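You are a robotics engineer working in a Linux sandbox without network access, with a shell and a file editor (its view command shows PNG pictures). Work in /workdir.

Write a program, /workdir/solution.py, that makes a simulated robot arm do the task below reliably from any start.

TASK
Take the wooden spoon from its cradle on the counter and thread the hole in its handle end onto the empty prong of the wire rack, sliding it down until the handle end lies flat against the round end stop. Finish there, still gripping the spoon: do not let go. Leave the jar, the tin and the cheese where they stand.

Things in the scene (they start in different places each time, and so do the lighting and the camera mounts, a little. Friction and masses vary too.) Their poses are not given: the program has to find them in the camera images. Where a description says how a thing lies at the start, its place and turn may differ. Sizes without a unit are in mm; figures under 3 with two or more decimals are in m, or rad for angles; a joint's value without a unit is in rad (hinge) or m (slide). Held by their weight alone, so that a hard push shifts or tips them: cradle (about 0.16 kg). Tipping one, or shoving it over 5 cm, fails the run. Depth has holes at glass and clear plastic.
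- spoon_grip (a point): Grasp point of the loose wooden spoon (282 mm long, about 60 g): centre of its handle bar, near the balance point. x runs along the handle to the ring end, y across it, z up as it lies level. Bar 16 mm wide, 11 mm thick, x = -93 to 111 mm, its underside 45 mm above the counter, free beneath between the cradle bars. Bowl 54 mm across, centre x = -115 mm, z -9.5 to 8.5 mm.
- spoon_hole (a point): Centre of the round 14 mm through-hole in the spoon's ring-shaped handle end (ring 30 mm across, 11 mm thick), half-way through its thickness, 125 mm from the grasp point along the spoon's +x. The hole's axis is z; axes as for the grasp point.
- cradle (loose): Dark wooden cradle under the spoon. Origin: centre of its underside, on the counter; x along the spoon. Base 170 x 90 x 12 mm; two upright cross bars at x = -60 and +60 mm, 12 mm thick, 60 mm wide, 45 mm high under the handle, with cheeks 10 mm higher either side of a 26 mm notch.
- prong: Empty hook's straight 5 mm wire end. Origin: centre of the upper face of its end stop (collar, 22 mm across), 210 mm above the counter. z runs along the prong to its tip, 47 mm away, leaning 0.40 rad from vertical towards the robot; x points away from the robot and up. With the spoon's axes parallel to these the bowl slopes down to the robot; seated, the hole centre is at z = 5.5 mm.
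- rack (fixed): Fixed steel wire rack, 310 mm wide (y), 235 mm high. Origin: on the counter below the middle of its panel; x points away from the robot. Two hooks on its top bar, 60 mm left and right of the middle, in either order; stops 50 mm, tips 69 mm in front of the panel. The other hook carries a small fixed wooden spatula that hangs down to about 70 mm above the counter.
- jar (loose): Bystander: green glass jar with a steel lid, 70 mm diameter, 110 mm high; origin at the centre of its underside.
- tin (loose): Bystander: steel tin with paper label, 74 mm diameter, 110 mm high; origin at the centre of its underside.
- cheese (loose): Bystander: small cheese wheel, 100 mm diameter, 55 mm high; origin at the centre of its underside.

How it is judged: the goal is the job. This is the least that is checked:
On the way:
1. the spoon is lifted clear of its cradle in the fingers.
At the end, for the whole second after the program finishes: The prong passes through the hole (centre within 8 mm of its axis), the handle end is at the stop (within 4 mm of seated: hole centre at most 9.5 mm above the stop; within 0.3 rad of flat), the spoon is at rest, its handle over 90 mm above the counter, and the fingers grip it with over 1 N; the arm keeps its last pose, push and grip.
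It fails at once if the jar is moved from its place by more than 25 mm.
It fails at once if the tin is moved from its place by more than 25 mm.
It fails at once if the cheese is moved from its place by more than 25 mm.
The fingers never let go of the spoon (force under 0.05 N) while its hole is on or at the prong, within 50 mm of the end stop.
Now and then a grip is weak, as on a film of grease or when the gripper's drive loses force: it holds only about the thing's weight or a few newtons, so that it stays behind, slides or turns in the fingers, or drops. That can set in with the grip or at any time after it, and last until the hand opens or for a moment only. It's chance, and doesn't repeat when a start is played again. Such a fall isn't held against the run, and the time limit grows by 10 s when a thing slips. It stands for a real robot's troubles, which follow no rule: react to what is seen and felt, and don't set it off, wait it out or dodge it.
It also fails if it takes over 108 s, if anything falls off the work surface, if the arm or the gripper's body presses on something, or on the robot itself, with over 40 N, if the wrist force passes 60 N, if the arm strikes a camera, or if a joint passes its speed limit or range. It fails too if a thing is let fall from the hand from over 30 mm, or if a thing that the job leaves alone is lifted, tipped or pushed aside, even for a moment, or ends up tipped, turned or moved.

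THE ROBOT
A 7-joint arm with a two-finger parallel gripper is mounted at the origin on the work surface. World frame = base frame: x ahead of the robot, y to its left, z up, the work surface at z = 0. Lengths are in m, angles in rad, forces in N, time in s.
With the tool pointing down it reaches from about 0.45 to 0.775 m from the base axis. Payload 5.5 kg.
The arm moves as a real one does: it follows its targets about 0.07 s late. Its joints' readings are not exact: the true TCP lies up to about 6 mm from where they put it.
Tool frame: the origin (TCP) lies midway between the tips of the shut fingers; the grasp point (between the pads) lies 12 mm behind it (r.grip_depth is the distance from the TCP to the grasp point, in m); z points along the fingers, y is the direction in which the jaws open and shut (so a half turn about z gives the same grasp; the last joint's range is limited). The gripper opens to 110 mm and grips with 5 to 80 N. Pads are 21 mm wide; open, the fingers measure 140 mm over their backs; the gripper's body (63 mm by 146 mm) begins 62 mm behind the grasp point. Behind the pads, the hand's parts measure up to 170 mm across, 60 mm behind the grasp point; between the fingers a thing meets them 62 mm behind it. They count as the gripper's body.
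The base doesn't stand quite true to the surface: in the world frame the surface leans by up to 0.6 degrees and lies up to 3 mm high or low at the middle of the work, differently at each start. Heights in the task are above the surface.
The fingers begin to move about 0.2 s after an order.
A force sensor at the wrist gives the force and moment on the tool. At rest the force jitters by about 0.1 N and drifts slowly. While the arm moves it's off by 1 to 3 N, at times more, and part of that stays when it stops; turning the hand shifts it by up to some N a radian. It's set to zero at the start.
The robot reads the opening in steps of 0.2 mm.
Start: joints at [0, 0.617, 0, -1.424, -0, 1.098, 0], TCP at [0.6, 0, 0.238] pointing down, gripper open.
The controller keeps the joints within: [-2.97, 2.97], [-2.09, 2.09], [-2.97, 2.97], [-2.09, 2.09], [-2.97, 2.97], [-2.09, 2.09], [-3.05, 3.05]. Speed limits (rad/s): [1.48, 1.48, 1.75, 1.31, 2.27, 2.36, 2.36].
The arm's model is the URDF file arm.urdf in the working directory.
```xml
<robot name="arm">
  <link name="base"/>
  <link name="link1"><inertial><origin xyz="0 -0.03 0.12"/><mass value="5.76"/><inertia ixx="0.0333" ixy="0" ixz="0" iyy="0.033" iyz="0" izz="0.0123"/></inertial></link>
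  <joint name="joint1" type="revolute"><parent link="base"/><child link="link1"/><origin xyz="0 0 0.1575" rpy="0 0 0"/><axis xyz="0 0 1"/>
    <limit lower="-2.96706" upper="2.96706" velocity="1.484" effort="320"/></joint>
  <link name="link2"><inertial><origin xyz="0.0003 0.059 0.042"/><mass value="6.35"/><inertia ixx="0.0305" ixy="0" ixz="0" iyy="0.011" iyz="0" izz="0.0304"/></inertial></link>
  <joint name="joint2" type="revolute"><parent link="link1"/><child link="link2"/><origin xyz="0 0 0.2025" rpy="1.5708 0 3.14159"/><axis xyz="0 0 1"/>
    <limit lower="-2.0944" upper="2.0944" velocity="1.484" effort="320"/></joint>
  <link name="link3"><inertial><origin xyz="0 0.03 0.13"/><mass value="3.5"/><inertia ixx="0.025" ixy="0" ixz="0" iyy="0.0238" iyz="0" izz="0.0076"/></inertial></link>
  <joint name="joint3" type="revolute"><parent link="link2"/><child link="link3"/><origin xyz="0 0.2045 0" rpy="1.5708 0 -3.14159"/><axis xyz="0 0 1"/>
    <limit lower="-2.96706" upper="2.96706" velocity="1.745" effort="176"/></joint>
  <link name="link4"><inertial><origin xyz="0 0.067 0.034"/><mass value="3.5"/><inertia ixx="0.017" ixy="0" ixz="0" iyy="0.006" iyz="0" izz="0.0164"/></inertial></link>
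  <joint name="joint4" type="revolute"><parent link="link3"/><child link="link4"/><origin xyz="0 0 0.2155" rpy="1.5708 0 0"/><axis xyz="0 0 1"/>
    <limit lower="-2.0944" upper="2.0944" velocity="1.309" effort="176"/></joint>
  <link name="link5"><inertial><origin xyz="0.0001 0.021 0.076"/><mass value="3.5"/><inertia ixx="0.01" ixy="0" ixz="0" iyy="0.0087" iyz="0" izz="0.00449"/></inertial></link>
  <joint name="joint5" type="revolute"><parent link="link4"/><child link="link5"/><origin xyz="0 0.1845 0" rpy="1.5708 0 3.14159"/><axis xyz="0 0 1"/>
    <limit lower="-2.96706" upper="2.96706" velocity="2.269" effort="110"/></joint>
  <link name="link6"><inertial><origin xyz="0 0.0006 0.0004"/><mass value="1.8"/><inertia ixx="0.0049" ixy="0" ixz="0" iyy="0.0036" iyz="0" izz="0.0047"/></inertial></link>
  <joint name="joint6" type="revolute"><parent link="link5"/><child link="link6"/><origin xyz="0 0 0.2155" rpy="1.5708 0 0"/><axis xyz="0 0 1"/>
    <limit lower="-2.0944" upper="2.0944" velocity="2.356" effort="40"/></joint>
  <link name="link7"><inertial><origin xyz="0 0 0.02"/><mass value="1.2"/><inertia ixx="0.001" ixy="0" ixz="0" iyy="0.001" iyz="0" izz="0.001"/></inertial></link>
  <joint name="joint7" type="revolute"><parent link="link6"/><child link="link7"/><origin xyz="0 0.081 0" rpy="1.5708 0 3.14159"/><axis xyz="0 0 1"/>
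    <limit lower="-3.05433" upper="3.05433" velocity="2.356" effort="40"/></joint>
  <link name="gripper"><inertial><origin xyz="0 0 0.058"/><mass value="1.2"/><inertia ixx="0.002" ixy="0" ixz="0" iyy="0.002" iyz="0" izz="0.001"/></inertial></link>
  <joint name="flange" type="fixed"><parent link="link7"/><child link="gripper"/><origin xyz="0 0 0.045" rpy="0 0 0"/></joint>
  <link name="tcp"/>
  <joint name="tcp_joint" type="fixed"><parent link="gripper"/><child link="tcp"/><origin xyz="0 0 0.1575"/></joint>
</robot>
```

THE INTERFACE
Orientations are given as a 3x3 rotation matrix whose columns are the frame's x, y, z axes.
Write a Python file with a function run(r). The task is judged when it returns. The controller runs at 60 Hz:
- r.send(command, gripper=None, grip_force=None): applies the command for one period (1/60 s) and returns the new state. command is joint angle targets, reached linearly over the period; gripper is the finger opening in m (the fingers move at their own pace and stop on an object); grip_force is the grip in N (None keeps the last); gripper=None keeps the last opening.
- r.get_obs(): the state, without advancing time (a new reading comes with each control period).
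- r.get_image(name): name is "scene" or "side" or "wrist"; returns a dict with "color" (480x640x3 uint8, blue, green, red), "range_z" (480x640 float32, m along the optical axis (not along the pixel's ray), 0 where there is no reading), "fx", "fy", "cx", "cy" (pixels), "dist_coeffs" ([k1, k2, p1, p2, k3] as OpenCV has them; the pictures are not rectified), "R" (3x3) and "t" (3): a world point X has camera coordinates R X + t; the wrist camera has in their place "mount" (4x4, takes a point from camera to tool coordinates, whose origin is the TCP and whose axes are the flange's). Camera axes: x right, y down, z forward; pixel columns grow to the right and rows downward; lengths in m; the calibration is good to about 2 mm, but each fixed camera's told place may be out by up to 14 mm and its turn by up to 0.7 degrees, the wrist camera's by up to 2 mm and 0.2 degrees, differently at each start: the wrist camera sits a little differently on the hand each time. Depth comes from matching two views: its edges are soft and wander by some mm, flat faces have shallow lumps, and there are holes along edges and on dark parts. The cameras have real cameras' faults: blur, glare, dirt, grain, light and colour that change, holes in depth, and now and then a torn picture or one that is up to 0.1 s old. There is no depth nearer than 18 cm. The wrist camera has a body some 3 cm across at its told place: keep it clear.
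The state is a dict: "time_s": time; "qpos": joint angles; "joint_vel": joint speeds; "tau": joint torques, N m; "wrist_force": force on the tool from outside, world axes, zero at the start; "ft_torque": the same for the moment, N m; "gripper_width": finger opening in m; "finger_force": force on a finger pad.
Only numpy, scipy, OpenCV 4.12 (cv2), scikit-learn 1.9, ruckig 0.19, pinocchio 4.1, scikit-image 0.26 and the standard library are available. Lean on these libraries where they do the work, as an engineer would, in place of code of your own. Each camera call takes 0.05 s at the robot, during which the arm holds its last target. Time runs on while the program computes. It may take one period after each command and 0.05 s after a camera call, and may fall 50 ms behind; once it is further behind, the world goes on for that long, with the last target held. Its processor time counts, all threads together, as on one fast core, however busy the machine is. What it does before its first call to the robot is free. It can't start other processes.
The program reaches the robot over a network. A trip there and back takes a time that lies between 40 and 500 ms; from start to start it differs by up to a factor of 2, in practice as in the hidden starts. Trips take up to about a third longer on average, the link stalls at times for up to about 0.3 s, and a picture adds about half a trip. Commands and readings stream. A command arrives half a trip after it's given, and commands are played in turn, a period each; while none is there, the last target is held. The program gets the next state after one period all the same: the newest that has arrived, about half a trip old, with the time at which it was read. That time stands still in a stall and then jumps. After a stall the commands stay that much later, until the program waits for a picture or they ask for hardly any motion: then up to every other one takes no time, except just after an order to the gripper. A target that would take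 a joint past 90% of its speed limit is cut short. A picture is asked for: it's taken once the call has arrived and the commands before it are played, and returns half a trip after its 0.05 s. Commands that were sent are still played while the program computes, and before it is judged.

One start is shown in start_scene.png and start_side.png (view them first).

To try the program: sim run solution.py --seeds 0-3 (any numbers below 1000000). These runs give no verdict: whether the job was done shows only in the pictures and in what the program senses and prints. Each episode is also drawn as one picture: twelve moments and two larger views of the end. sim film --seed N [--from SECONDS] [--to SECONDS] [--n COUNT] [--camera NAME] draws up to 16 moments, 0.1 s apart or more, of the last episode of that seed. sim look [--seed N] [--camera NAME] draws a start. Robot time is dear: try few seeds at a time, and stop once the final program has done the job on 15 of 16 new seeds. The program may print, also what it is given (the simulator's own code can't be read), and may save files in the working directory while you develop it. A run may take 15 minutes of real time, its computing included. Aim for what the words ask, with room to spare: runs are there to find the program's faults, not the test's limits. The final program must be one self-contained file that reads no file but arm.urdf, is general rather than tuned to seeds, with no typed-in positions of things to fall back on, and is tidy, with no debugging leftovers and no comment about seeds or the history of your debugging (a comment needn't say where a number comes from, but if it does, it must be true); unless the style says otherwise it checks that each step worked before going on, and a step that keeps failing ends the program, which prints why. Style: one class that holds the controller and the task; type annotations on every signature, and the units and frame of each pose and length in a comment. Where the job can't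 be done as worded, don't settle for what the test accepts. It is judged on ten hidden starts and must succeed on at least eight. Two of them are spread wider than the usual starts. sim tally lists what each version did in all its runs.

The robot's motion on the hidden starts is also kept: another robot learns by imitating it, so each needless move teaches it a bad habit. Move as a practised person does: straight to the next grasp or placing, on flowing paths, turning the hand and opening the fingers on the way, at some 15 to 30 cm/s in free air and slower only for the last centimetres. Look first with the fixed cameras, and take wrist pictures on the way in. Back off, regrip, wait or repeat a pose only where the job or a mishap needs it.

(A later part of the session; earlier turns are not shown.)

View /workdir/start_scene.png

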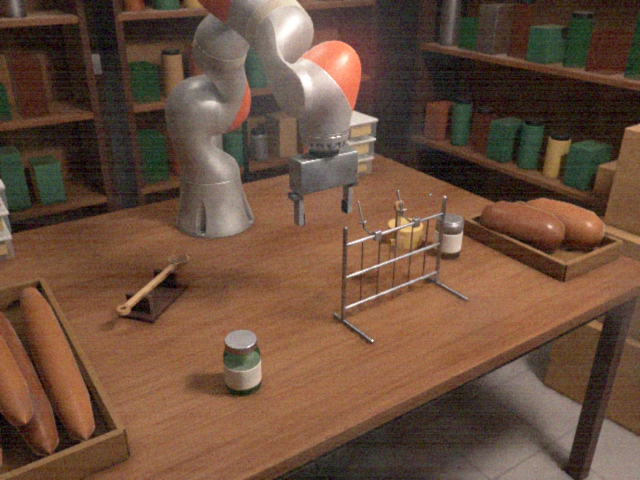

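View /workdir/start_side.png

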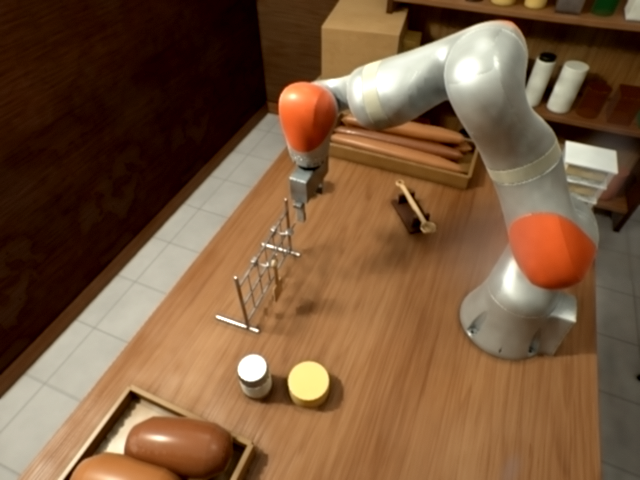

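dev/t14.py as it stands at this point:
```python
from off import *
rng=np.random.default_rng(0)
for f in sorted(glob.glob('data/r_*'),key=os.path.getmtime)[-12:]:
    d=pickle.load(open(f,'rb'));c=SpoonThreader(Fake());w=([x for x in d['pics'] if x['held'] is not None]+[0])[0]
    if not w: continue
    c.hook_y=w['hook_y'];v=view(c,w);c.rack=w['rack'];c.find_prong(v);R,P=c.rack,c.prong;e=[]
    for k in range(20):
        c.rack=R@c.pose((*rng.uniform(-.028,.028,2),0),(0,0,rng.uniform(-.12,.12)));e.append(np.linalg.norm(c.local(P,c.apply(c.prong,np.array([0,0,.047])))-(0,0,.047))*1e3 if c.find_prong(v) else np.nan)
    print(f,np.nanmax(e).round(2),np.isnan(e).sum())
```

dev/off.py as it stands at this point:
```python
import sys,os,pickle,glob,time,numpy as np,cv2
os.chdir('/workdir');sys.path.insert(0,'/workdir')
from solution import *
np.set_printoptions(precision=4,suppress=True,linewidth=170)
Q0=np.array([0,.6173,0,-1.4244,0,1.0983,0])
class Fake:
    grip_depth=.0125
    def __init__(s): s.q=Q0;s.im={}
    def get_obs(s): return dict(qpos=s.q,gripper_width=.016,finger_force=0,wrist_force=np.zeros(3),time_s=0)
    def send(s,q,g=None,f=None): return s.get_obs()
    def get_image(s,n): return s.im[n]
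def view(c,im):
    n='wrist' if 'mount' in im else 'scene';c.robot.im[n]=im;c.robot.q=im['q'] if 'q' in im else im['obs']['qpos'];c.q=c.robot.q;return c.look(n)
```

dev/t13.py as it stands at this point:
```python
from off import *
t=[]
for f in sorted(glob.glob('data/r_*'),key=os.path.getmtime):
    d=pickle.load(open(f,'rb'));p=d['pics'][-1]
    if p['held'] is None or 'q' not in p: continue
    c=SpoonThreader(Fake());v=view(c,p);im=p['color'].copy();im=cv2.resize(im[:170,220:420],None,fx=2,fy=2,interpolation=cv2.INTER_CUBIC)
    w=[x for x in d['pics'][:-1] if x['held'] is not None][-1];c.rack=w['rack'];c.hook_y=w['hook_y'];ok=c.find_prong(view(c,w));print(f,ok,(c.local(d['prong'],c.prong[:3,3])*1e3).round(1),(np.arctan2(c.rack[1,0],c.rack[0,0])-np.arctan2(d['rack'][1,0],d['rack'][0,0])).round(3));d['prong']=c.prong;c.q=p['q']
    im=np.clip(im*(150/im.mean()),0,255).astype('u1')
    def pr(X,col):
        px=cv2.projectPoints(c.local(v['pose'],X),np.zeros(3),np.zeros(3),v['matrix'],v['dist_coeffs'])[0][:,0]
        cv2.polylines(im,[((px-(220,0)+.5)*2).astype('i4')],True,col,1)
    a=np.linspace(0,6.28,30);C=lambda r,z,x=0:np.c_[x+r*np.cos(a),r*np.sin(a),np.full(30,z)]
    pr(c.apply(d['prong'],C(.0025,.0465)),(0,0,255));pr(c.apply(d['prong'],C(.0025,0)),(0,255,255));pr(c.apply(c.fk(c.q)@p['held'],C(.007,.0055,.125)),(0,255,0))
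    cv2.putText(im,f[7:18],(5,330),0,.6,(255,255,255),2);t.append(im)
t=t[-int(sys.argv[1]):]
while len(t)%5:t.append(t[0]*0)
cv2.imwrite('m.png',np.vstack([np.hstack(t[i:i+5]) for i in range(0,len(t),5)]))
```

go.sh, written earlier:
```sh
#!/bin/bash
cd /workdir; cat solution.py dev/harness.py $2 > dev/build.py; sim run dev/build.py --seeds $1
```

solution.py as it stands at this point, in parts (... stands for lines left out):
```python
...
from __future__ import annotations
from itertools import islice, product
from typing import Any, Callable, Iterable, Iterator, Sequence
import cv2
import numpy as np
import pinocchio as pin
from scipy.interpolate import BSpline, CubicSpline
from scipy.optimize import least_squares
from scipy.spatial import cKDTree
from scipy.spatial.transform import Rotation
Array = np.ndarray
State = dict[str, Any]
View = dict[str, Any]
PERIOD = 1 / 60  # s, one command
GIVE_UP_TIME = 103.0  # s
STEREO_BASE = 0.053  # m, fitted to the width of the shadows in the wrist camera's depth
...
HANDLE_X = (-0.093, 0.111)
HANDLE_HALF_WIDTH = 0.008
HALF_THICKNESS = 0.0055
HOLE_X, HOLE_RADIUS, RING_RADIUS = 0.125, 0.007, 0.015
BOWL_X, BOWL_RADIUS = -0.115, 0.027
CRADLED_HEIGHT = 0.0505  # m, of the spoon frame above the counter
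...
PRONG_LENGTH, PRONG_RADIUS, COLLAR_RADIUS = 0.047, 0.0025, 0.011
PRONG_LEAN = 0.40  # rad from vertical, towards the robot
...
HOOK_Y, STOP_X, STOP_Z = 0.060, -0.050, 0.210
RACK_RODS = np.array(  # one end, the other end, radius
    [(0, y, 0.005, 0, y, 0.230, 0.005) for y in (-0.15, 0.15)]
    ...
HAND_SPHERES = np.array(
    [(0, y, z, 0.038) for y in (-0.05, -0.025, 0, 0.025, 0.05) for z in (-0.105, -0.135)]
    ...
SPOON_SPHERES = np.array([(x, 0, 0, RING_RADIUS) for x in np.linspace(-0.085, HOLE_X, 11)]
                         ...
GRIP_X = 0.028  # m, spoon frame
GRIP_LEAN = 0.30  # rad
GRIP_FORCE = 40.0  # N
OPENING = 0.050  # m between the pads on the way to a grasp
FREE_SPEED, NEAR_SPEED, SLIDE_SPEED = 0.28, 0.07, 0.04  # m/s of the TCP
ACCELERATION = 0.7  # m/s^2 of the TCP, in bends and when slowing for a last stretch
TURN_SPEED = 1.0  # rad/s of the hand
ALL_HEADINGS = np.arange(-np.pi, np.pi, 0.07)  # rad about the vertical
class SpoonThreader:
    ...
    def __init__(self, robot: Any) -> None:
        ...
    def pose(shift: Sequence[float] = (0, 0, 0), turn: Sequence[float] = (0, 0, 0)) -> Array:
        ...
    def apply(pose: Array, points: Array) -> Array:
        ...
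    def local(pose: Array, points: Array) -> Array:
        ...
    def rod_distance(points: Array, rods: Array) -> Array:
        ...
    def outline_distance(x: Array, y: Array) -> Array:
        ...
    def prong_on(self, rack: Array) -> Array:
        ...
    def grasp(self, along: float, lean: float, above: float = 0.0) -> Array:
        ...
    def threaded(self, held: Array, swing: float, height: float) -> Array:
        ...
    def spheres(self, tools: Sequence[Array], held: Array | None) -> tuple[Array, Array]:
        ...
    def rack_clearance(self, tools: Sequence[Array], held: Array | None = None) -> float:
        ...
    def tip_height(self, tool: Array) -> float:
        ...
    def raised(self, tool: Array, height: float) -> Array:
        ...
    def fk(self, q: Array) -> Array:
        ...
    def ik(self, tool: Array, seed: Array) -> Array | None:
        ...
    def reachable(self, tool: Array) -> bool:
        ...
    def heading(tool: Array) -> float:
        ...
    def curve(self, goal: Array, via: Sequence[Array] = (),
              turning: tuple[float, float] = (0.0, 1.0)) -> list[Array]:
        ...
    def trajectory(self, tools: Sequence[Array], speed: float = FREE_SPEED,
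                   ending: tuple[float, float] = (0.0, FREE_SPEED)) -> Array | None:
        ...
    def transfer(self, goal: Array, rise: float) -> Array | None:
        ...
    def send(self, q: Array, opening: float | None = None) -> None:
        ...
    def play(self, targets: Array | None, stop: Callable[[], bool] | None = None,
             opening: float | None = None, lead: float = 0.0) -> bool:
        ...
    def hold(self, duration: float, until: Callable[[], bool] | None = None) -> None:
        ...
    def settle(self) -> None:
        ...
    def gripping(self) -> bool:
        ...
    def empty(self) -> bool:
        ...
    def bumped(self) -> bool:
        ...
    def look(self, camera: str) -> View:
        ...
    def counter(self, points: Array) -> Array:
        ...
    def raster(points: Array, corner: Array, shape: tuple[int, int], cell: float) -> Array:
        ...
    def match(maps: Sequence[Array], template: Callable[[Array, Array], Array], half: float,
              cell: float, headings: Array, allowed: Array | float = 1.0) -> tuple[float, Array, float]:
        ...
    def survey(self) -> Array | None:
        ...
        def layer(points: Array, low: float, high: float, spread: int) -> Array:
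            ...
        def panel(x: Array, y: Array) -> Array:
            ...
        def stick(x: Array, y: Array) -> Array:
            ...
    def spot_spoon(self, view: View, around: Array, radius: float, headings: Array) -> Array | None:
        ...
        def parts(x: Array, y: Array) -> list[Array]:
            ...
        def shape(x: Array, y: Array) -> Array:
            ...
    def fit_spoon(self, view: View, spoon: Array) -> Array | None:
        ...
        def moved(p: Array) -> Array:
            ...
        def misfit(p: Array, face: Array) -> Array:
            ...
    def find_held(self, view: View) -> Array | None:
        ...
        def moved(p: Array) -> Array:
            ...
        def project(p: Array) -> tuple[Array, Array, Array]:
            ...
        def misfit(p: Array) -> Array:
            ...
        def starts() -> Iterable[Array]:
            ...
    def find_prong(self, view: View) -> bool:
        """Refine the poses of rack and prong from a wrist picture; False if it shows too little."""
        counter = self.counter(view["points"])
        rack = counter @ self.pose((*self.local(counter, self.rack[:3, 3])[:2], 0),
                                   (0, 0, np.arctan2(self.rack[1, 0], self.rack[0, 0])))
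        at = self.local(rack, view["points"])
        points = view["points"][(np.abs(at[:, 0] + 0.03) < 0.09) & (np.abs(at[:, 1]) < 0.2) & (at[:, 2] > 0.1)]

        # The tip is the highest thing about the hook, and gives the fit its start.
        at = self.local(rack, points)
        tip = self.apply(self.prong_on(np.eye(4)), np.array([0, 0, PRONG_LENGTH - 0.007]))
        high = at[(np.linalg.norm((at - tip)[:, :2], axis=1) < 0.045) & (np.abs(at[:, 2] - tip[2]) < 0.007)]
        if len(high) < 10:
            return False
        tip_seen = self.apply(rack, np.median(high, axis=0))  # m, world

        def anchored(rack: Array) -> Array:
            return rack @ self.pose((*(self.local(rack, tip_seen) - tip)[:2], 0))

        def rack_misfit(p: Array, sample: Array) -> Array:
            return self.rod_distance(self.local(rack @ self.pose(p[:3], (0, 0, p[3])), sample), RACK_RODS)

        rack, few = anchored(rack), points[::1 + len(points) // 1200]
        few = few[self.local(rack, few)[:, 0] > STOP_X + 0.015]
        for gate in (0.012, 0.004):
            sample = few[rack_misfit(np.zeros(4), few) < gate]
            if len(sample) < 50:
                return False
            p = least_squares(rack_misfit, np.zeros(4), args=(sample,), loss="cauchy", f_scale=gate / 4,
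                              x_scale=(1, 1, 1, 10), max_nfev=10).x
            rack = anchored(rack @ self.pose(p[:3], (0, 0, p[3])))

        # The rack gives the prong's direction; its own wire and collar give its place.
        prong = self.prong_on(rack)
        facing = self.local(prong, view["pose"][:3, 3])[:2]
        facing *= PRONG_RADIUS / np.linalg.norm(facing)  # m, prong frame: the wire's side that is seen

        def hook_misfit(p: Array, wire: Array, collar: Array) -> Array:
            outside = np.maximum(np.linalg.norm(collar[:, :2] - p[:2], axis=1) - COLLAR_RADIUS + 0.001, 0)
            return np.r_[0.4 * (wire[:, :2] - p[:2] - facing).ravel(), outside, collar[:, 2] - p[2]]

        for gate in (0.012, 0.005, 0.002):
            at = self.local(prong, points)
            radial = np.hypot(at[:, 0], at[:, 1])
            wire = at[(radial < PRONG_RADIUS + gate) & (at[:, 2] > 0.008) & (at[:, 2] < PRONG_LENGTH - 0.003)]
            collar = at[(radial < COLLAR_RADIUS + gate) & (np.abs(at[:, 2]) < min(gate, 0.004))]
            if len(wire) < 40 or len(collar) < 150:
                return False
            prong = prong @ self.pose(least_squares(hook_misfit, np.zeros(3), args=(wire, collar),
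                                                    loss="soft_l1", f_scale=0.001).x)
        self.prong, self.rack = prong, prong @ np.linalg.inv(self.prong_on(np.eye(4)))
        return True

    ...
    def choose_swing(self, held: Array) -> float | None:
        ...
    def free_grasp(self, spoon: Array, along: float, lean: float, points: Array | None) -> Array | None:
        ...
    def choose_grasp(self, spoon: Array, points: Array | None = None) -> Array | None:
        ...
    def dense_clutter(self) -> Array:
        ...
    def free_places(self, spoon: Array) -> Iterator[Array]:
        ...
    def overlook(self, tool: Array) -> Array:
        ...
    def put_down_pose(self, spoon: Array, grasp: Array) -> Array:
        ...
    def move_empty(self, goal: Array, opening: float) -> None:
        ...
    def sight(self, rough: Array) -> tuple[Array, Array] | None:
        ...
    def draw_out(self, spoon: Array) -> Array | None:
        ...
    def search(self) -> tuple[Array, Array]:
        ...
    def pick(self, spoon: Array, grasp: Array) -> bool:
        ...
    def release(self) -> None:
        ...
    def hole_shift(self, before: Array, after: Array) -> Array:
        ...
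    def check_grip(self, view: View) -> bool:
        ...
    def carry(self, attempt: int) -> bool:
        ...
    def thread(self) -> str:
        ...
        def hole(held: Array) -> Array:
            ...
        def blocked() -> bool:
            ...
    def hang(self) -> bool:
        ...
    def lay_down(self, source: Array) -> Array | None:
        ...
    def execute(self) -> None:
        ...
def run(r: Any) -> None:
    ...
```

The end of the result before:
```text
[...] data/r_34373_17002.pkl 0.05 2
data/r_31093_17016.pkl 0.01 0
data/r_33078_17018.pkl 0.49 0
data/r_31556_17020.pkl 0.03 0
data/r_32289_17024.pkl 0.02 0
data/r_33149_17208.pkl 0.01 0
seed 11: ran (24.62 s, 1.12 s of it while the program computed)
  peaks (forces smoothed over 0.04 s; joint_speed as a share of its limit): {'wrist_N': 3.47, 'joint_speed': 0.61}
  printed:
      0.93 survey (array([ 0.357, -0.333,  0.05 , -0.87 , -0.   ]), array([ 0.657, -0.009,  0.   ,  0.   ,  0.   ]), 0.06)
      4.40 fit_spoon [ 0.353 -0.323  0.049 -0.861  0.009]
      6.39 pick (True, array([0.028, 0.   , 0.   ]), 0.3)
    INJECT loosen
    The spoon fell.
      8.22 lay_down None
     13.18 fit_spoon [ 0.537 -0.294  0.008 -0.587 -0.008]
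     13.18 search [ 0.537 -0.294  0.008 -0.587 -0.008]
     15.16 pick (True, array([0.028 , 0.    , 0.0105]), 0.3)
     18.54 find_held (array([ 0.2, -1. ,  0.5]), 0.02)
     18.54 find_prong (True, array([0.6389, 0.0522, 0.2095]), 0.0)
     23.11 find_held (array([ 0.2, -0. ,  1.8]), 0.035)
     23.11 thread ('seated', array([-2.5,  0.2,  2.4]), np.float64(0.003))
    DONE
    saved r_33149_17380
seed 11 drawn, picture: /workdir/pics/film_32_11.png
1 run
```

```bash
cd /workdir; sed -i 's/axis=1) < 0.045) \& (np.abs(at\[:, 2\] - tip/axis=1) < 0.06) \& (np.abs(at[:, 2] - tip/' solution.py; (cd dev; python t14.py | awk '{s+=$3; if($2>m)m=$2} END{print "rejects",s,"max err",m}'); sed -i 's/45+21/45+18/' dev/inj_e.py; dev/go.sh 11-12 dev/inj_e.py
```

```text
rejects 9 max err 0.03
seed 11: ran (27.76 s, 1.02 s of it while the program computed)
  peaks (forces smoothed over 0.04 s; joint_speed as a share of its limit): {'wrist_N': 6.94, 'joint_speed': 0.46}
  printed:
      0.93 survey (array([ 0.357, -0.333,  0.05 , -0.87 , -0.   ]), array([ 0.657, -0.009,  0.   ,  0.   ,  0.   ]), 0.06)
      4.40 fit_spoon [ 0.353 -0.323  0.049 -0.861  0.009]
      6.41 pick (True, array([0.028, 0.   , 0.   ]), 0.3)
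    INJECT loosen
     10.90 find_held None
     11.70 find_held None
    The spoon needs a new grip.
     16.01 lay_down [0.45  0.18  0.003 0.381 0.005]
     17.82 fit_spoon [ 0.447  0.18   0.005  0.382 -0.011]
     19.76 pick (True, array([0.028 , 0.    , 0.0105]), 0.3)
     22.37 find_held (array([-0.1, -0.7,  0.5]), 0.025)
     22.37 find_prong (True, array([0.6392, 0.0521, 0.2095]), 0.0)
     26.22 find_held (array([-0.1, -0. ,  0.6]), 0.028)
     26.22 thread ('seated', array([-1.1, -0.3,  0.4]), np.float64(0.0045))
    DONE
    saved r_33149_17458
seed 12: ran (31.81 s, 1.25 s of it while the program computed)
  peaks (forces smoothed over 0.04 s; joint_speed as a share of its limit): {'wrist_N': 5.98, 'joint_speed': 0.53}
  printed:
      1.26 survey (array([ 0.423, -0.279,  0.05 , -0.31 , -0.   ]), array([0.627, 0.231, 0.   , 0.   , 0.   ]), -0.06)
      4.67 fit_spoon [ 0.433 -0.284  0.055 -0.29   0.014]
      6.70 pick (True, array([0.028, 0.   , 0.   ]), 0.3)
    INJECT loosen
     12.70 find_held None
     13.68 find_held None
    The spoon needs a new grip.
     18.28 lay_down [ 0.33   0.27   0.008 -0.514  0.014]
     20.27 fit_spoon [ 0.328  0.273  0.008 -0.509 -0.007]
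     22.33 pick (True, array([0.028, 0.   , 0.012]), 0.3)
     25.18 find_held (array([-0.8, -0.1, -0.2]), 0.017)
     25.18 find_prong (True, array([0.5762, 0.1734, 0.2145]), 0.0)
     30.23 find_held (array([-0.8, -0. ,  2.1]), 0.046)
     30.23 thread ('seated', array([-2.1, -0.1,  2.1]), np.float64(0.003))
    DONE
    saved r_34432_17466
seed 11 drawn, picture: /workdir/pics/film_34_11.png
seed 12 drawn, picture: /workdir/pics/film_34_12.png
2 run
```

```bash
cd /workdir/dev; cat > t15.py <<'E'
from off import *
import inspect
rng=np.random.default_rng(0)
def tr(fr,ev,arg):
    if fr.f_code.co_name!='find_prong':return
    def l(fr,ev,arg):
        if ev=='return' and arg is False:
            v=fr.f_locals;print(fr.f_lineno,{k:len(v[k]) for k in('high','sample','wire','collar') if k in v},v.get('gate'),pert, c.local(R,v['rack'][:3,3]), c.local(P,v['tip_seen']) if 'tip_seen' in v else None)
        return l
    return l
for f in sorted(glob.glob('data/r_*'),key=os.path.getmtime)[-14:]:
    d=pickle.load(open(f,'rb'));c=SpoonThreader(Fake());w=([x for x in d['pics'] if x['held'] is not None]+[0])[0]
    if not w: continue
    c.hook_y=w['hook_y'];v=view(c,w);c.rack=w['rack'];c.find_prong(v);R,P=c.rack,c.prong
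    for k in range(20):
        pert=np.r_[rng.uniform(-.028,.028,2),rng.uniform(-.12,.12)];c.rack=R@c.pose((*pert[:2],0),(0,0,pert[2]));sys.settrace(tr);c.find_prong(v);sys.settrace(None)
E
python t15.py
```

```text
621 {'high': 138, 'sample': 905, 'wire': 275, 'collar': 57} 0.012 [-0.0271  0.0175  0.0991] [0.0004 0.001  0.0068] [0.0013 0.001  0.0423]
621 {'high': 138, 'sample': 895, 'wire': 275, 'collar': 57} 0.012 [-0.0008  0.0218  0.1042] [0.0003 0.0011 0.0068] [0.0013 0.001  0.0423]
621 {'high': 157, 'sample': 659, 'wire': 288, 'collar': 64} 0.012 [ 0.0013 -0.023   0.1157] [0.0004 0.0006 0.0065] [0.0009 0.0005 0.0414]
621 {'high': 157, 'sample': 659, 'wire': 288, 'collar': 64} 0.012 [ 0.0173 -0.0006  0.1173] [0.0004 0.0006 0.0065] [0.0009 0.0006 0.0414]
621 {'high': 125, 'sample': 650, 'wire': 256, 'collar': 66} 0.012 [0.0018 0.0175 0.1193] [0.0008 0.0011 0.0067] [0.0012 0.0009 0.0414]
621 {'high': 83, 'sample': 907, 'wire': 176, 'collar': 70} 0.012 [-0.0058 -0.0167  0.1051] [-0.0005  0.0008  0.0068] [0.0001 0.0009 0.0419]
621 {'high': 179, 'sample': 843, 'wire': 343, 'collar': 80} 0.012 [-0.0066  0.0037  0.1166] [-0.0003  0.002   0.0067] [0.001  0.0011 0.0409]
621 {'high': 179, 'sample': 842, 'wire': 343, 'collar': 80} 0.012 [ 0.0122 -0.0009  0.1199] [-0.0003  0.002   0.0067] [0.001  0.0011 0.0409]
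621 {'high': 140, 'sample': 879, 'wire': 280, 'collar': 89} 0.012 [-0.0233 -0.0099  0.1026] [0.0012 0.0009 0.0065] [0.0015 0.0008 0.0403]
```

```bash
cd /workdir; python - <<'E'
s=open('solution.py').read()
def rep(a,b):
    global s
    assert s.count(a)==1,a
    s=s.replace(a,b)
rep("rack @ self.pose(p[:3], (0, 0, p[3])), sample)","rack @ self.pose((*p[:2], 0), (0, 0, p[2])), sample)")
rep("rack_misfit(np.zeros(4), few)","rack_misfit(np.zeros(3), few)")
rep("least_squares(rack_misfit, np.zeros(4)","least_squares(rack_misfit, np.zeros(3)")
rep("x_scale=(1, 1, 1, 10), max_nfev=10","x_scale=(1, 1, 10), max_nfev=10")
rep("anchored(rack @ self.pose(p[:3], (0, 0, p[3])))","anchored(rack @ self.pose((*p[:2], 0), (0, 0, p[2])))")
rep("min(gate, 0.004)","min(gate, 0.007)")
open('solution.py','w').write(s)
E
(cd dev; python t14.py; python t13.py 20 | tail -8); cat -n solution.py | sed -n '1,480p'
```

```bash
cd /workdir; cat -n solution.py | sed -n '480,1000p' | cut -c5-
```

```text
data/r_32697_16993.pkl 0.04 0
data/r_32232_16994.pkl 0.01 0
data/r_34394_16996.pkl 0.01 0
data/r_34373_17002.pkl 0.05 0
data/r_31093_17016.pkl 0.01 0
data/r_33078_17018.pkl 0.02 0
data/r_31556_17020.pkl 0.02 0
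data/r_32289_17024.pkl 0.02 0
data/r_33149_17208.pkl 0.01 0
data/r_33149_17380.pkl 0.01 0
data/r_33149_17458.pkl 0.0 0
data/r_34432_17466.pkl 0.0 0
data/r_31093_17016.pkl True [0.1 0.1 0. ] 0.0
data/r_33078_17018.pkl True [0.2 0.2 0. ] 0.0
data/r_31556_17020.pkl True [-0.   0.3  0.1] 0.003
data/r_32289_17024.pkl True [0.2 0.1 0. ] -0.0
data/r_33149_17208.pkl True [-0.  0. -0.] 0.003
data/r_33149_17380.pkl True [-0.  0. -0.] 0.002
data/r_33149_17458.pkl True [-0.  0. -0.] 0.0
data/r_34432_17466.pkl True [-0. -0.  0.] -0.0
     1	"""Take the wooden spoon from its cradle and thread its hole onto the rack's empty prong.
     2	
     3	Lengths are in m, angles in rad, forces in N and times in s. A pose is a 4x4 matrix that
     4	takes points from the named frame to the world frame, unless its comment names another.
     5	"""
     6	from __future__ import annotations
     7	
     8	from itertools import islice, product
     9	from typing import Any, Callable, Iterable, Iterator, Sequence
    10	
    11	import cv2
    12	import numpy as np
    13	import pinocchio as pin
    14	from scipy.interpolate import BSpline, CubicSpline
    15	from scipy.optimize import least_squares
    16	from scipy.spatial import cKDTree
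    17	from scipy.spatial.transform import Rotation
    18	
    19	Array = np.ndarray
    20	State = dict[str, Any]
    21	View = dict[str, Any]
    22	
    23	PERIOD = 1 / 60  # s, one command
    24	GIVE_UP_TIME = 103.0  # s
    25	STEREO_BASE = 0.053  # m, fitted to the width of the shadows in the wrist camera's depth
    26	
    27	# Spoon frame (m): origin at the handle's centre, x to the ring, z up.
    28	HANDLE_X = (-0.093, 0.111)
    29	HANDLE_HALF_WIDTH = 0.008
    30	HALF_THICKNESS = 0.0055
    31	HOLE_X, HOLE_RADIUS, RING_RADIUS = 0.125, 0.007, 0.015
    32	BOWL_X, BOWL_RADIUS = -0.115, 0.027
    33	CRADLED_HEIGHT = 0.0505  # m, of the spoon frame above the counter
    34	
    35	# Prong frame (m): origin on the upper face of the end stop, z along the wire to its tip.
    36	PRONG_LENGTH, PRONG_RADIUS, COLLAR_RADIUS = 0.047, 0.0025, 0.011
    37	PRONG_LEAN = 0.40  # rad from vertical, towards the robot
    38	
    39	# Rack frame (m): origin on the counter, x away from the robot, z up.
    40	HOOK_Y, STOP_X, STOP_Z = 0.060, -0.050, 0.210
    41	RACK_RODS = np.array(  # one end, the other end, radius
    42	    [(0, y, 0.005, 0, y, 0.230, 0.005) for y in (-0.15, 0.15)]
    43	    + [(-0.035, y, 0.005, 0.10, y, 0.005, 0.005) for y in (-0.15, 0.15)]
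    44	    + [(0, -0.15, z, 0, 0.15, z, r) for z, r in ((0.035, 0.003), (0.115, 0.003), (0.195, 0.004))]
    45	    + [(0, y, 0.194, -0.02, y, 0.190, PRONG_RADIUS) for y in (-HOOK_Y, HOOK_Y)]
    46	    + [(-0.02, y, 0.190, -0.044, y, 0.197, PRONG_RADIUS) for y in (-HOOK_Y, HOOK_Y)]
    47	    + [(STOP_X, y, STOP_Z, -0.0675, y, 0.2515, PRONG_RADIUS) for y in (-HOOK_Y, HOOK_Y)])
    48	
    49	# Tool frame (m): spheres (x, y, z, radius) round the gripper's body, the wrist and the camera.
    50	HAND_SPHERES = np.array(
    51	    [(0, y, z, 0.038) for y in (-0.05, -0.025, 0, 0.025, 0.05) for z in (-0.105, -0.135)]
    52	    + [(0, 0, -0.19, 0.055), (0, 0, -0.28, 0.08), (-0.077, 0, -0.137, 0.024)])
    53	# Spoon frame (m): spheres round the spoon.
    54	SPOON_SPHERES = np.array([(x, 0, 0, RING_RADIUS) for x in np.linspace(-0.085, HOLE_X, 11)]
    55	                         + [(BOWL_X, 0, 0, BOWL_RADIUS)])
    56	
    57	# The hand grips a little towards the ring, which keeps the ring in the wrist camera's view,
    58	# and leans towards it, so that the elbow stays in range when the spoon slopes at the prong.
    59	GRIP_X = 0.028  # m, spoon frame
    60	GRIP_LEAN = 0.30  # rad
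    61	GRIP_FORCE = 40.0  # N
    62	OPENING = 0.050  # m between the pads on the way to a grasp
    63	
    64	FREE_SPEED, NEAR_SPEED, SLIDE_SPEED = 0.28, 0.07, 0.04  # m/s of the TCP
    65	ACCELERATION = 0.7  # m/s^2 of the TCP, in bends and when slowing for a last stretch
    66	TURN_SPEED = 1.0  # rad/s of the hand
    67	
    68	ALL_HEADINGS = np.arange(-np.pi, np.pi, 0.07)  # rad about the vertical
    69	
    70	
    71	class SpoonThreader:
    72	    """Controller and task: finds the things, picks the spoon up and seats it on the prong."""
    73	
    74	    def __init__(self, robot: Any) -> None:
    75	        self.robot = robot
    76	        self.model = pin.buildModelFromUrdf("arm.urdf")
    77	        self.data = self.model.createData()
    78	        self.tcp_frame = self.model.getFrameId("tcp")
    79	        self.state: State = robot.get_obs()
    80	        self.q = np.array(self.state["qpos"])  # rad, the last joint target sent
    81	        self.rack = np.eye(4)  # pose of the rack
    82	        self.hook_y = HOOK_Y  # m, rack frame: the empty hook
    83	        self.prong = np.eye(4)  # pose of the prong
    84	        self.held: Array | None = None  # pose of the gripped spoon in the tool frame
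    85	        self.picked_at = np.eye(4)  # tool pose of the last grasp
    86	        self.table = np.eye(4)  # pose of the counter's plane in the last wrist picture
    87	        self.mount = np.eye(4)  # pose of the wrist camera in the tool frame
    88	        self.clutter = np.zeros((0, 3))  # m, world: points on things, from the fixed cameras
    89	        self.nearby: Array | None = None  # m, world: points on things in the last look at the spoon
    90	        self.force = np.zeros(3)  # N, world axes: the wrist force, smoothed
    91	
    92	    # ------------------------------------------------------------------ geometry
    93	
    94	    @staticmethod
    95	    def pose(shift: Sequence[float] = (0, 0, 0), turn: Sequence[float] = (0, 0, 0)) -> Array:
    96	        """Pose from a translation (m) and a rotation vector (rad), both in the parent frame."""
    97	        result = np.eye(4)
    98	        result[:3, :3] = pin.exp3(np.array(turn, float))
    99	        result[:3, 3] = shift
   100	        return result
   101	
   102	    @staticmethod
   103	    def apply(pose: Array, points: Array) -> Array:
   104	        """Points (m) given in a pose's own frame, expressed in its parent frame."""
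   105	        return points @ pose[:3, :3].T + pose[:3, 3]
   106	
   107	    @staticmethod
   108	    def local(pose: Array, points: Array) -> Array:
   109	        """Points (m) given in a pose's parent frame, expressed in its own frame."""
   110	        return (points - pose[:3, 3]) @ pose[:3, :3]
   111	
   112	    @staticmethod
   113	    def rod_distance(points: Array, rods: Array) -> Array:
   114	        """Distance (m) from each point to the surface of the nearest rod, all in one frame."""
   115	        axis = rods[:, 3:6] - rods[:, :3]
   116	        offset = points[:, None] - rods[:, :3]
   117	        along = np.clip(np.einsum("prk,rk->pr", offset, axis) / (axis ** 2).sum(1), 0, 1)
   118	        return (np.linalg.norm(offset - along[..., None] * axis, axis=2) - rods[:, 6]).min(1)
   119	
   120	    @staticmethod
   121	    def outline_distance(x: Array, y: Array) -> Array:
   122	        """Signed distance (m) to the outline of handle and ring; x, y in the spoon frame (m)."""
   123	        bar = np.maximum(np.abs(y) - HANDLE_HALF_WIDTH, np.maximum(HANDLE_X[0] - x, x - HOLE_X))
   124	        radius = np.hypot(x - HOLE_X, y)
   125	        return np.maximum(np.minimum(bar, radius - RING_RADIUS), HOLE_RADIUS - radius)
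   126	
   127	    def prong_on(self, rack: Array) -> Array:
   128	        """Pose of the empty prong for a pose of the rack."""
   129	        return rack @ self.pose((STOP_X, self.hook_y, STOP_Z), (0, -PRONG_LEAN, 0))
   130	
   131	    def grasp(self, along: float, lean: float, above: float = 0.0) -> Array:
   132	        """Tool pose in the spoon frame, its pads at x = along, z = above (m), leaning (rad)."""
   133	        return (self.pose((along, 0, above), (0, np.pi + lean, 0))
   134	                @ self.pose((0, 0, self.robot.grip_depth)))
   135	
   136	    def threaded(self, held: Array, swing: float, height: float) -> Array:
   137	        """Tool pose that has the hole on the prong's axis, at z = height (m, prong frame).
   138	
   139	        held is the spoon's pose in the tool frame; swing (rad) turns it about the prong.
   140	        """
   141	        return (self.prong @ self.pose((0, 0, height), (0, 0, swing))
   142	                @ self.pose((-HOLE_X, 0, 0)) @ np.linalg.inv(held))
   143	
   144	    def spheres(self, tools: Sequence[Array], held: Array | None) -> tuple[Array, Array]:
   145	        """Centres (m, world) and radii (m) of spheres round the hand at some tool poses.
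   146	
   147	        held, if given, is the pose of a spoon in the tool frame.
   148	        """
   149	        halves = (OPENING / 2, self.state["gripper_width"] / 2) if held is None else (HANDLE_HALF_WIDTH,)
   150	        fingers = [(0, side * (half + 0.008), z, 0.013)
   151	                   for side, half, z in product((-1, 1), halves, (-0.01, -0.03, -0.05))]
   152	        spheres = np.vstack([HAND_SPHERES, fingers])
   153	        if held is not None:
   154	            spheres = np.vstack([spheres, np.c_[self.apply(held, SPOON_SPHERES[:, :3]), SPOON_SPHERES[:, 3]]])
   155	        return np.vstack([self.apply(tool, spheres[:, :3]) for tool in tools]), np.tile(spheres[:, 3], len(tools))
   156	
   157	    def rack_clearance(self, tools: Sequence[Array], held: Array | None = None) -> float:
   158	        """Least gap (m) between the rack and the hand, with a spoon held so, at some tool poses."""
   159	        centres, radii = self.spheres(tools, held)
   160	        spatula = (-0.058, -self.hook_y, 0.09, -0.058, -self.hook_y, 0.22, 0.02)
   161	        return float(np.min(self.rod_distance(self.local(self.rack, centres), np.vstack([RACK_RODS, spatula])) - radii))
   162	
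   163	    def tip_height(self, tool: Array) -> float:
   164	        """Height (m) over the counter of the fingertips' lowest corner at a tool pose."""
   165	        tips = np.array(list(product((-0.0105, 0.0105), (-OPENING / 2, OPENING / 2), (0,))))
   166	        return float(self.local(self.table, self.apply(tool, tips))[:, 2].min())
   167	
   168	    def raised(self, tool: Array, height: float) -> Array:
   169	        """A tool pose moved up by a height (m)."""
   170	        return self.pose((0, 0, height)) @ tool
   171	
   172	    # ------------------------------------------------------------------ motion
   173	
   174	    def fk(self, q: Array) -> Array:
   175	        """Tool pose at the joint angles q (rad)."""
   176	        pin.framesForwardKinematics(self.model, self.data, q)
   177	        return self.data.oMf[self.tcp_frame].homogeneous.copy()
   178	
   179	    def ik(self, tool: Array, seed: Array) -> Array | None:
   180	        """Joint angles (rad) near the seed for a tool pose, elbow up; None if out of reach."""
   181	        q = seed.copy()
   182	        for _ in range(40):
   183	            now = self.fk(q)
   184	            error = np.r_[tool[:3, 3] - now[:3, 3], pin.log3(tool[:3, :3] @ now[:3, :3].T)]
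   185	            if np.linalg.norm(error) < 1e-5:
   186	                return q if np.all(np.abs(q) < self.model.upperPositionLimit - 0.025) else None
   187	            jac = pin.computeFrameJacobian(self.model, self.data, q, self.tcp_frame,
   188	                                           pin.LOCAL_WORLD_ALIGNED)
   189	            jac[:, 2] = 0
   190	            step = jac.T @ np.linalg.solve(jac @ jac.T + 1e-5 * np.eye(6), error)
   191	            q += step * min(1.0, 0.4 / np.abs(step).max())
   192	        return None
   193	
   194	    def reachable(self, tool: Array) -> bool:
   195	        """Whether the arm reaches a tool pose with some of its elbow's range to spare."""
   196	        seed = np.array([np.arctan2(tool[1, 3], tool[0, 3]), 0.6, 0, -1.5, 0, 1.0, 0])
   197	        seed[6] = seed[0] - self.heading(tool)
   198	        q = self.ik(tool, seed)
   199	        return q is not None and abs(q[3]) < self.model.upperPositionLimit[3] - 0.05
   200	
   201	    @staticmethod
   202	    def heading(tool: Array) -> float:
   203	        """Turn (rad) of the hand about the vertical, within half a turn of pointing outwards."""
   204	        outwards = np.arctan2(tool[1, 3], tool[0, 3])
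   205	        turn = np.arctan2(-tool[0, 1], tool[1, 1]) - outwards
   206	        return float(outwards + (turn + np.pi) % (2 * np.pi) - np.pi)
   207	
   208	    def curve(self, goal: Array, via: Sequence[Array] = (),
   209	              turning: tuple[float, float] = (0.0, 1.0)) -> list[Array]:
   210	        """Tool poses on a spline from here to the goal pose, drawn to via points (m, world).
   211	
   212	        The hand turns between the two shares of the path's length given as turning.
   213	        """
   214	        start = self.fk(self.q)
   215	        control = np.array([start[:3, 3], *via, goal[:3, 3]])
   216	        degree = min(3, len(control) - 1)
   217	        knots = np.r_[[0] * degree, np.linspace(0, 1, len(control) - degree + 1), [1] * degree]
   218	        spline, fine = BSpline(knots, control, degree), np.linspace(0, 1, 400)
   219	        length = np.r_[0, np.cumsum(np.linalg.norm(np.diff(spline(fine), axis=0), axis=1) + 1e-9)]
   220	        shares = np.linspace(0, 1, 61)
   221	        places = spline(np.interp(shares * length[-1], length, fine))
   222	        headings = [self.heading(start), self.heading(goal)]
   223	        tilts = [self.pose(turn=(0, 0, -h))[:3, :3] @ t[:3, :3] for h, t in zip(headings, (start, goal))]
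   224	        tilting = pin.log3(tilts[0].T @ tilts[1])
   225	        ramp = np.clip((shares - turning[0]) / (turning[1] - turning[0]), 0, 1)
   226	        tools = []
   227	        for place, done in zip(places, ramp ** 2 * (3 - 2 * ramp)):
   228	            tool = self.pose(place, (0, 0, headings[0] + done * (headings[1] - headings[0])))
   229	            tool[:3, :3] = tool[:3, :3] @ tilts[0] @ pin.exp3(done * tilting)
   230	            tools.append(tool)
   231	        return tools
   232	
   233	    def trajectory(self, tools: Sequence[Array], speed: float = FREE_SPEED,
   234	                   ending: tuple[float, float] = (0.0, FREE_SPEED)) -> Array | None:
   235	        """Joint targets (rad), one a period, through tool poses; None if one is out of reach.
   236	
   237	        speed (m/s) holds until the last stretch, given as ending = (length in m, speed in m/s).
   238	        """
   239	        joints = [self.q]
   240	        for tool in tools[1:]:
   241	            q = self.ik(tool, joints[-1])
   242	            if q is None:
   243	                return None
   244	            joints.append(q)
   245	        poses = np.array(tools)
   246	        steps = np.linalg.norm(np.diff(poses[:, :3, 3], axis=0), axis=1)
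< truncated 62 characters >.transpose(0, 2, 1) @ poses[1:, :3, :3])
   248	        ahead = np.maximum(steps.sum() - np.cumsum(steps) - ending[0], 0)
   249	        limit = np.minimum(speed, np.sqrt(ending[1] ** 2 + 2 * ACCELERATION * ahead))
   250	        bends = np.r_[np.linalg.norm(np.diff(poses[:, :3, 3], 2, axis=0), axis=1), 0] + 1e-8
   251	        spans = np.max([steps / limit, np.sqrt(bends / ACCELERATION), turns.magnitude() / TURN_SPEED,
   252	                        (np.abs(np.diff(joints, axis=0)) / (0.6 * self.model.velocityLimit)).max(1)],
   253	                       axis=0)
   254	        times = np.r_[0, np.cumsum(spans)]
   255	        window = np.hanning(int(np.interp(speed, (SLIDE_SPEED, FREE_SPEED), (15, 35))))
   256	        ticks = np.arange(-len(window) + 1, times[-1] / PERIOD + len(window)) * PERIOD
   257	        progress = np.convolve(np.interp(ticks, times, np.arange(len(times))),
   258	                               window / window.sum(), "valid")
   259	        return CubicSpline(np.arange(len(joints)), joints)(progress[1:])
   260	
   261	    def transfer(self, goal: Array, rise: float) -> Array | None:
   262	        """Joint targets (rad) of the lowest arc to a tool pose that stays clear of the rack.
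   263	
   264	        The arc sets off upwards by rise (m) or more. None if there is no such arc.
   265	        """
   266	        now = self.fk(self.q)
   267	        start, end = now[:3, 3], goal[:3, 3]
   268	        at_ends = self.rack_clearance([now, goal], self.held)
   269	        best, best_gap = None, min(0.005, at_ends - 0.005)
   270	        for extra, inwards in product((0.0, 0.03, 0.06, 0.10, 0.15), (0.0, 0.06)):
   271	            middle = 0.35 * start + 0.65 * end
   272	            middle[:2] *= 1 - inwards / np.hypot(*middle[:2])
   273	            middle[2] = max(start[2] + rise, end[2]) + extra
   274	            via = [start + (0, 0, share * (rise + extra)) for share in (0.4, 1.0)]
   275	            tools = self.curve(goal, [*via, middle], (0.1 if rise else 0.0, 1.0))
   276	            gap = self.rack_clearance(tools, self.held)
   277	            if gap > best_gap and (targets := self.trajectory(tools)) is not None:
   278	                best, best_gap = targets, gap
   279	                if gap > min(0.035, at_ends - 0.002):
   280	                    break
   281	        return best
   282	
   283	    def send(self, q: Array, opening: float | None = None) -> None:
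   284	        """Command the joint angles q (rad) and, if given, the fingers' opening (m)."""
   285	        self.q = q
   286	        self.state = self.robot.send(q, opening, None if opening is None else GRIP_FORCE)
   287	        self.force += 0.25 * (self.state["wrist_force"] - self.force)
   288	        if self.state["time_s"] > GIVE_UP_TIME:
   289	            raise RuntimeError("the time is up")
   290	
   291	    def play(self, targets: Array | None, stop: Callable[[], bool] | None = None,
   292	             opening: float | None = None, lead: float = 0.0) -> bool:
   293	        """Send joint targets (rad); brake along them and return False as soon as stop holds.
   294	
   295	        The fingers are ordered to the opening (m) for the last lead seconds.
   296	        """
   297	        if targets is None:
   298	            raise RuntimeError("there is no clear path within the arm's reach")
   299	        for index, q in enumerate(targets):
   300	            rest = targets[index:]
   301	            self.send(q, opening if len(rest) * PERIOD <= lead else None)
   302	            if stop is not None and stop():
   303	                count = int(np.clip(np.abs(rest[:2] - q).max() / PERIOD / 0.04, 1, 18))
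   304	                for tick in np.cumsum(np.linspace(1, 0, count + 1)[1:]):
   305	                    self.send(np.array([np.interp(tick, np.arange(len(rest)), c) for c in rest.T]))
   306	                return False
   307	        return True
   308	
   309	    def hold(self, duration: float, until: Callable[[], bool] | None = None) -> None:
   310	        """Stay in place for a duration (s), or until a condition holds."""
   311	        for _ in range(round(duration / PERIOD)):
   312	            self.send(self.q)
   313	            if until is not None and until():
   314	                return
   315	
   316	    def settle(self) -> None:
   317	        """Wait until the readings, which come late, show the arm at rest at its target."""
   318	        self.hold(1.2, lambda: np.abs(self.state["qpos"] - self.q).max() < 3e-4)
   319	        self.hold(0.12)
   320	
   321	    def gripping(self) -> bool:
   322	        """Whether the fingers press firmly on something as wide as the handle."""
   323	        return (abs(self.state["gripper_width"] - 2 * HANDLE_HALF_WIDTH) < 0.003
   324	                and self.state["finger_force"] > 0.4 * GRIP_FORCE)
   325	
   326	    def empty(self) -> bool:
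   327	        """Whether the fingers have shut on nothing."""
   328	        return self.state["gripper_width"] < HALF_THICKNESS
   329	
   330	    def bumped(self) -> bool:
   331	        """Whether the wrist feels more than moving in free air explains."""
   332	        return np.linalg.norm(self.force) > 14.0
   333	
   334	    # ------------------------------------------------------------------ perception
   335	
   336	    def look(self, camera: str) -> View:
   337	        """Take a picture; adds the camera's pose and matrix, and the points (m, world).
   338	
   339	        "off_edges" marks the points that lie away from the smeared edges of the depth.
   340	        """
   341	        if camera == "wrist":
   342	            self.hold(0.15)
   343	        view = dict(self.robot.get_image(camera))
   344	        self.state = self.robot.get_obs()
   345	        if camera == "wrist":
   346	            self.mount = view["mount"]
   347	            view["pose"] = self.fk(self.q) @ self.mount
   348	        else:
   349	            view["pose"] = np.linalg.inv(np.vstack([np.c_[view["R"], view["t"]], (0, 0, 0, 1)]))
   350	        view["matrix"] = np.array([[view["fx"], 0, view["cx"]], [0, view["fy"], view["cy"]], [0, 0, 1]])
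   351	        depth = view["range_z"]
   352	        rows, cols = np.nonzero((depth > 0) & (depth < 2.2))
   353	        pixels = np.c_[cols, rows].astype(np.float32)[:, None]
   354	        rays = cv2.undistortPoints(pixels, view["matrix"], np.asarray(view["dist_coeffs"]))[:, 0]
   355	        view["points"] = self.apply(view["pose"], np.c_[rays, np.ones(len(rays))] * depth[rows, cols, None])
   356	        patch = np.ones((3, 3))
   357	        spread = cv2.dilate(depth, patch) - cv2.erode(np.where(depth > 0, depth, np.float32(9)), patch)
   358	        view["off_edges"] = spread[rows, cols] < 0.006
   359	        return view
   360	
   361	    def counter(self, points: Array) -> Array:
   362	        """Pose of the counter's plane, fitted to points (m, world): z up, origin under the base."""
   363	        near = points[::11]
   364	        near = near[(np.abs(near[:, 2]) < 0.05) & (np.abs(near[:, 0] - 0.55) < 0.35) & (np.abs(near[:, 1]) < 0.5)]
   365	        design = np.c_[near[:, :2], np.ones(len(near))]
   366	        plane = np.array([0, 0, np.median(near[:, 2])])
   367	        for _ in range(6):
   368	            off = np.abs(design @ plane - near[:, 2])
   369	            keep = off <= 2.5 * np.median(off)
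   370	            plane = np.linalg.lstsq(design[keep], near[keep, 2], rcond=None)[0]
   371	        return self.pose((0, 0, plane[2]), (plane[1], -plane[0], 0))
   372	
   373	    @staticmethod
   374	    def raster(points: Array, corner: Array, shape: tuple[int, int], cell: float) -> Array:
   375	        """Top z (m) of the points in each cell of an x, y grid from a corner (m); -1 if none."""
   376	        index = np.floor((points[:, :2] - corner) / cell).astype(int)
   377	        inside = np.all((index >= 0) & (index < shape), axis=1)
   378	        top = np.full(shape, -1, np.float32)
   379	        np.maximum.at(top, tuple(index[inside].T), points[inside, 2].astype(np.float32))
   380	        return top
   381	
   382	    @staticmethod
   383	    def match(maps: Sequence[Array], template: Callable[[Array, Array], Array], half: float,
   384	              cell: float, headings: Array, allowed: Array | float = 1.0) -> tuple[float, Array, float]:
   385	        """Best score, place (m from the grid's corner) and heading (rad) of a planar template.
   386	
   387	        The template weighs x, y (m) of its own frame out to half (m). Maps from different
   388	        cameras may disagree by two cells.
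   389	        """
   390	        ticks = np.arange(-round(half / cell), round(half / cell) + 1) * cell
   391	        x, y = np.meshgrid(ticks, ticks, indexing="ij")
   392	        best = (-np.inf, np.zeros(2), 0.0)
   393	        for heading in headings:
   394	            c, s = np.cos(heading), np.sin(heading)
   395	            kernel = template(c * x + s * y, c * y - s * x).astype(np.float32)
   396	            scores = [cv2.filter2D(m, -1, kernel, borderType=cv2.BORDER_CONSTANT) for m in maps]
   397	            score = allowed * np.mean([0.9 * cv2.dilate(m, np.ones((5, 5))) + 0.1 * m for m in scores], 0)
   398	            peak = np.unravel_index(score.argmax(), score.shape)
   399	            if score[peak] > best[0]:
   400	                best = (float(score[peak]), (np.array(peak) + 0.5) * cell, float(heading))
   401	        return best
   402	
   403	    def survey(self) -> Array | None:
   404	        """Find the rack and its empty hook with the fixed cameras; returns the spoon's rough pose."""
   405	        clouds = [self.look(camera)["points"] for camera in ("scene", "side")]
   406	        clouds = [self.local(self.counter(points), points) for points in clouds]
   407	        clouds = [points[(points[:, 2] > 0.035) & (points[:, 2] < 0.21)] for points in clouds]
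   408	        self.clutter = np.vstack(clouds)
   409	        cell, corner, shape = 0.006, np.array([0.15, -0.6]), (130, 200)  # m, world
   410	        x, y = (np.indices(shape) + 0.5) * cell + corner[:, None, None]
   411	        in_reach = (np.hypot(x, y) > 0.3) & (np.abs(y) < 0.5)
   412	
   413	        def layer(points: Array, low: float, high: float, spread: int) -> Array:
   414	            part = points[(points[:, 2] > low) & (points[:, 2] < high)]
   415	            filled = (self.raster(part, corner, shape, cell) > 0).astype(np.float32)
   416	            return cv2.dilate(filled, np.ones((spread, spread)))
   417	
   418	        def panel(x: Array, y: Array) -> Array:
   419	            on = (np.abs(x) < 0.008) & (np.abs(y) < 0.158)
   420	            off = (np.abs(x) < 0.035) & (np.abs(y) < 0.2) & ((np.abs(x) > 0.02) | (np.abs(y) > 0.165))
   421	            return on / on.sum() - off / off.sum()
   422	
   423	        def stick(x: Array, y: Array) -> Array:
   424	            on = (np.abs(x) < 0.14) & (np.abs(y) < 0.009)
   425	            off = (np.abs(x) < 0.185) & (np.abs(y) < 0.06) & ((np.abs(x) > 0.15) | (np.abs(y) > 0.032))
   426	            return on / on.sum() - 2.5 * off / off.sum()
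   427	
   428	        maps = [np.mean([layer(p, z, z + 0.03, 3) for z in (0.12, 0.15, 0.18)], 0) for p in clouds]
   429	        score, place, heading = self.match(maps, panel, 0.2, cell, np.arange(-0.8, 0.81, 0.04), in_reach)
   430	        self.rack = self.pose((*(corner + place), 0), (0, 0, heading))
   431	        clouds_at_rack = [self.local(self.rack, points) for points in clouds]
   432	        front = np.vstack(clouds_at_rack)
   433	        front = front[(np.abs(front[:, 0] + 0.058) < 0.022) & (front[:, 2] > 0.08) & (front[:, 2] < 0.18)]
   434	        right, left = (np.sum(np.abs(front[:, 1] - y) < 0.04) for y in (-HOOK_Y, HOOK_Y))
   435	        if score < 0.15 or max(left, right) < 1.5 * min(left, right) + 20:
   436	            return None
   437	        self.hook_y = HOOK_Y if right > left else -HOOK_Y
   438	        self.prong = self.prong_on(self.rack)
   439	
   440	        clouds = [points[(np.abs(at[:, 0] + 0.03) > 0.055) | (np.abs(at[:, 1]) > 0.17)]
   441	                  for points, at in zip(clouds, clouds_at_rack)]
   442	        maps = [layer(points, 0.035, 0.12, 2) for points in clouds]
   443	        score, place, heading = self.match(maps, stick, 0.19, cell, np.arange(-1.57, 1.57, 0.07), in_reach)
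   444	        return self.pose((*(corner + place), CRADLED_HEIGHT), (0, 0, heading)) if score > 0.4 else None
   445	
   446	    def spot_spoon(self, view: View, around: Array, radius: float, headings: Array) -> Array | None:
   447	        """Rough pose of the lying spoon in a wrist picture, within radius (m) of a point (m, world)."""
   448	        self.table = self.counter(view["points"])
   449	        points = self.local(self.table, view["points"])
   450	        self.nearby = view["points"][view["off_edges"] & (points[:, 2] > 0.007)][::2]
   451	        cell, corner = 0.003, around[:2] - radius - 0.15  # m, world
   452	        size = round(2 * (radius + 0.15) / cell)
   453	        top = self.raster(points[points[:, 2] < 0.09], corner, (size, size), cell)
   454	        disc = cv2.getStructuringElement(cv2.MORPH_ELLIPSE, (23, 23))
   455	        ground = cv2.dilate(cv2.erode(np.where(top < -0.5, np.float32(1), top), disc), disc)
   456	        grid = np.argwhere(top - ground > 0.006)
   457	        crest = np.c_[corner + (grid + 0.5) * cell, top[tuple(grid.T)]]
   458	        off_rack = self.rod_distance(self.local(self.rack, crest), RACK_RODS) > 0.008
   459	        ridges = np.zeros_like(top)
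   460	        ridges[tuple(grid[off_rack].T)] = 1
   461	
   462	        def parts(x: Array, y: Array) -> list[Array]:
   463	            edge, bowl = self.outline_distance(x, y), np.hypot(x - BOWL_X, y) - BOWL_RADIUS
   464	            on = (edge < 0) | (np.abs(bowl + 0.007) < 0.005)
   465	            off = np.abs(np.minimum(edge, bowl) - 0.008) < 0.004
   466	            zones = x < HANDLE_X[0], (x >= HANDLE_X[0]) & (x <= HANDLE_X[1]), x > HANDLE_X[1]
   467	            weights = [(on & zone) / np.sum(on & zone) - (off & zone) / np.sum(off & zone) for zone in zones]
   468	            hole = np.hypot(x - HOLE_X, y) < 0.004
   469	            weights[2] -= 0.4 * hole / hole.sum()
   470	            return weights
   471	
   472	        def shape(x: Array, y: Array) -> Array:
   473	            return np.average(parts(x, y), axis=0, weights=(1, 2, 1))
   474	
   475	        x, y = (np.indices(top.shape) + 0.5) * cell + corner[:, None, None]
   476	        allowed = np.hypot(x - around[0], y - around[1]) < radius
   477	        _, place, heading = self.match([ridges], shape, 0.156, cell, headings, allowed)
   478	        spoon = self.pose((*(corner + place), 0), (0, 0, heading))
   479	        x, y, _ = self.local(spoon, np.dstack([x, y, top])).transpose(2, 0, 1)
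   480	        weights = parts(x, y)
```

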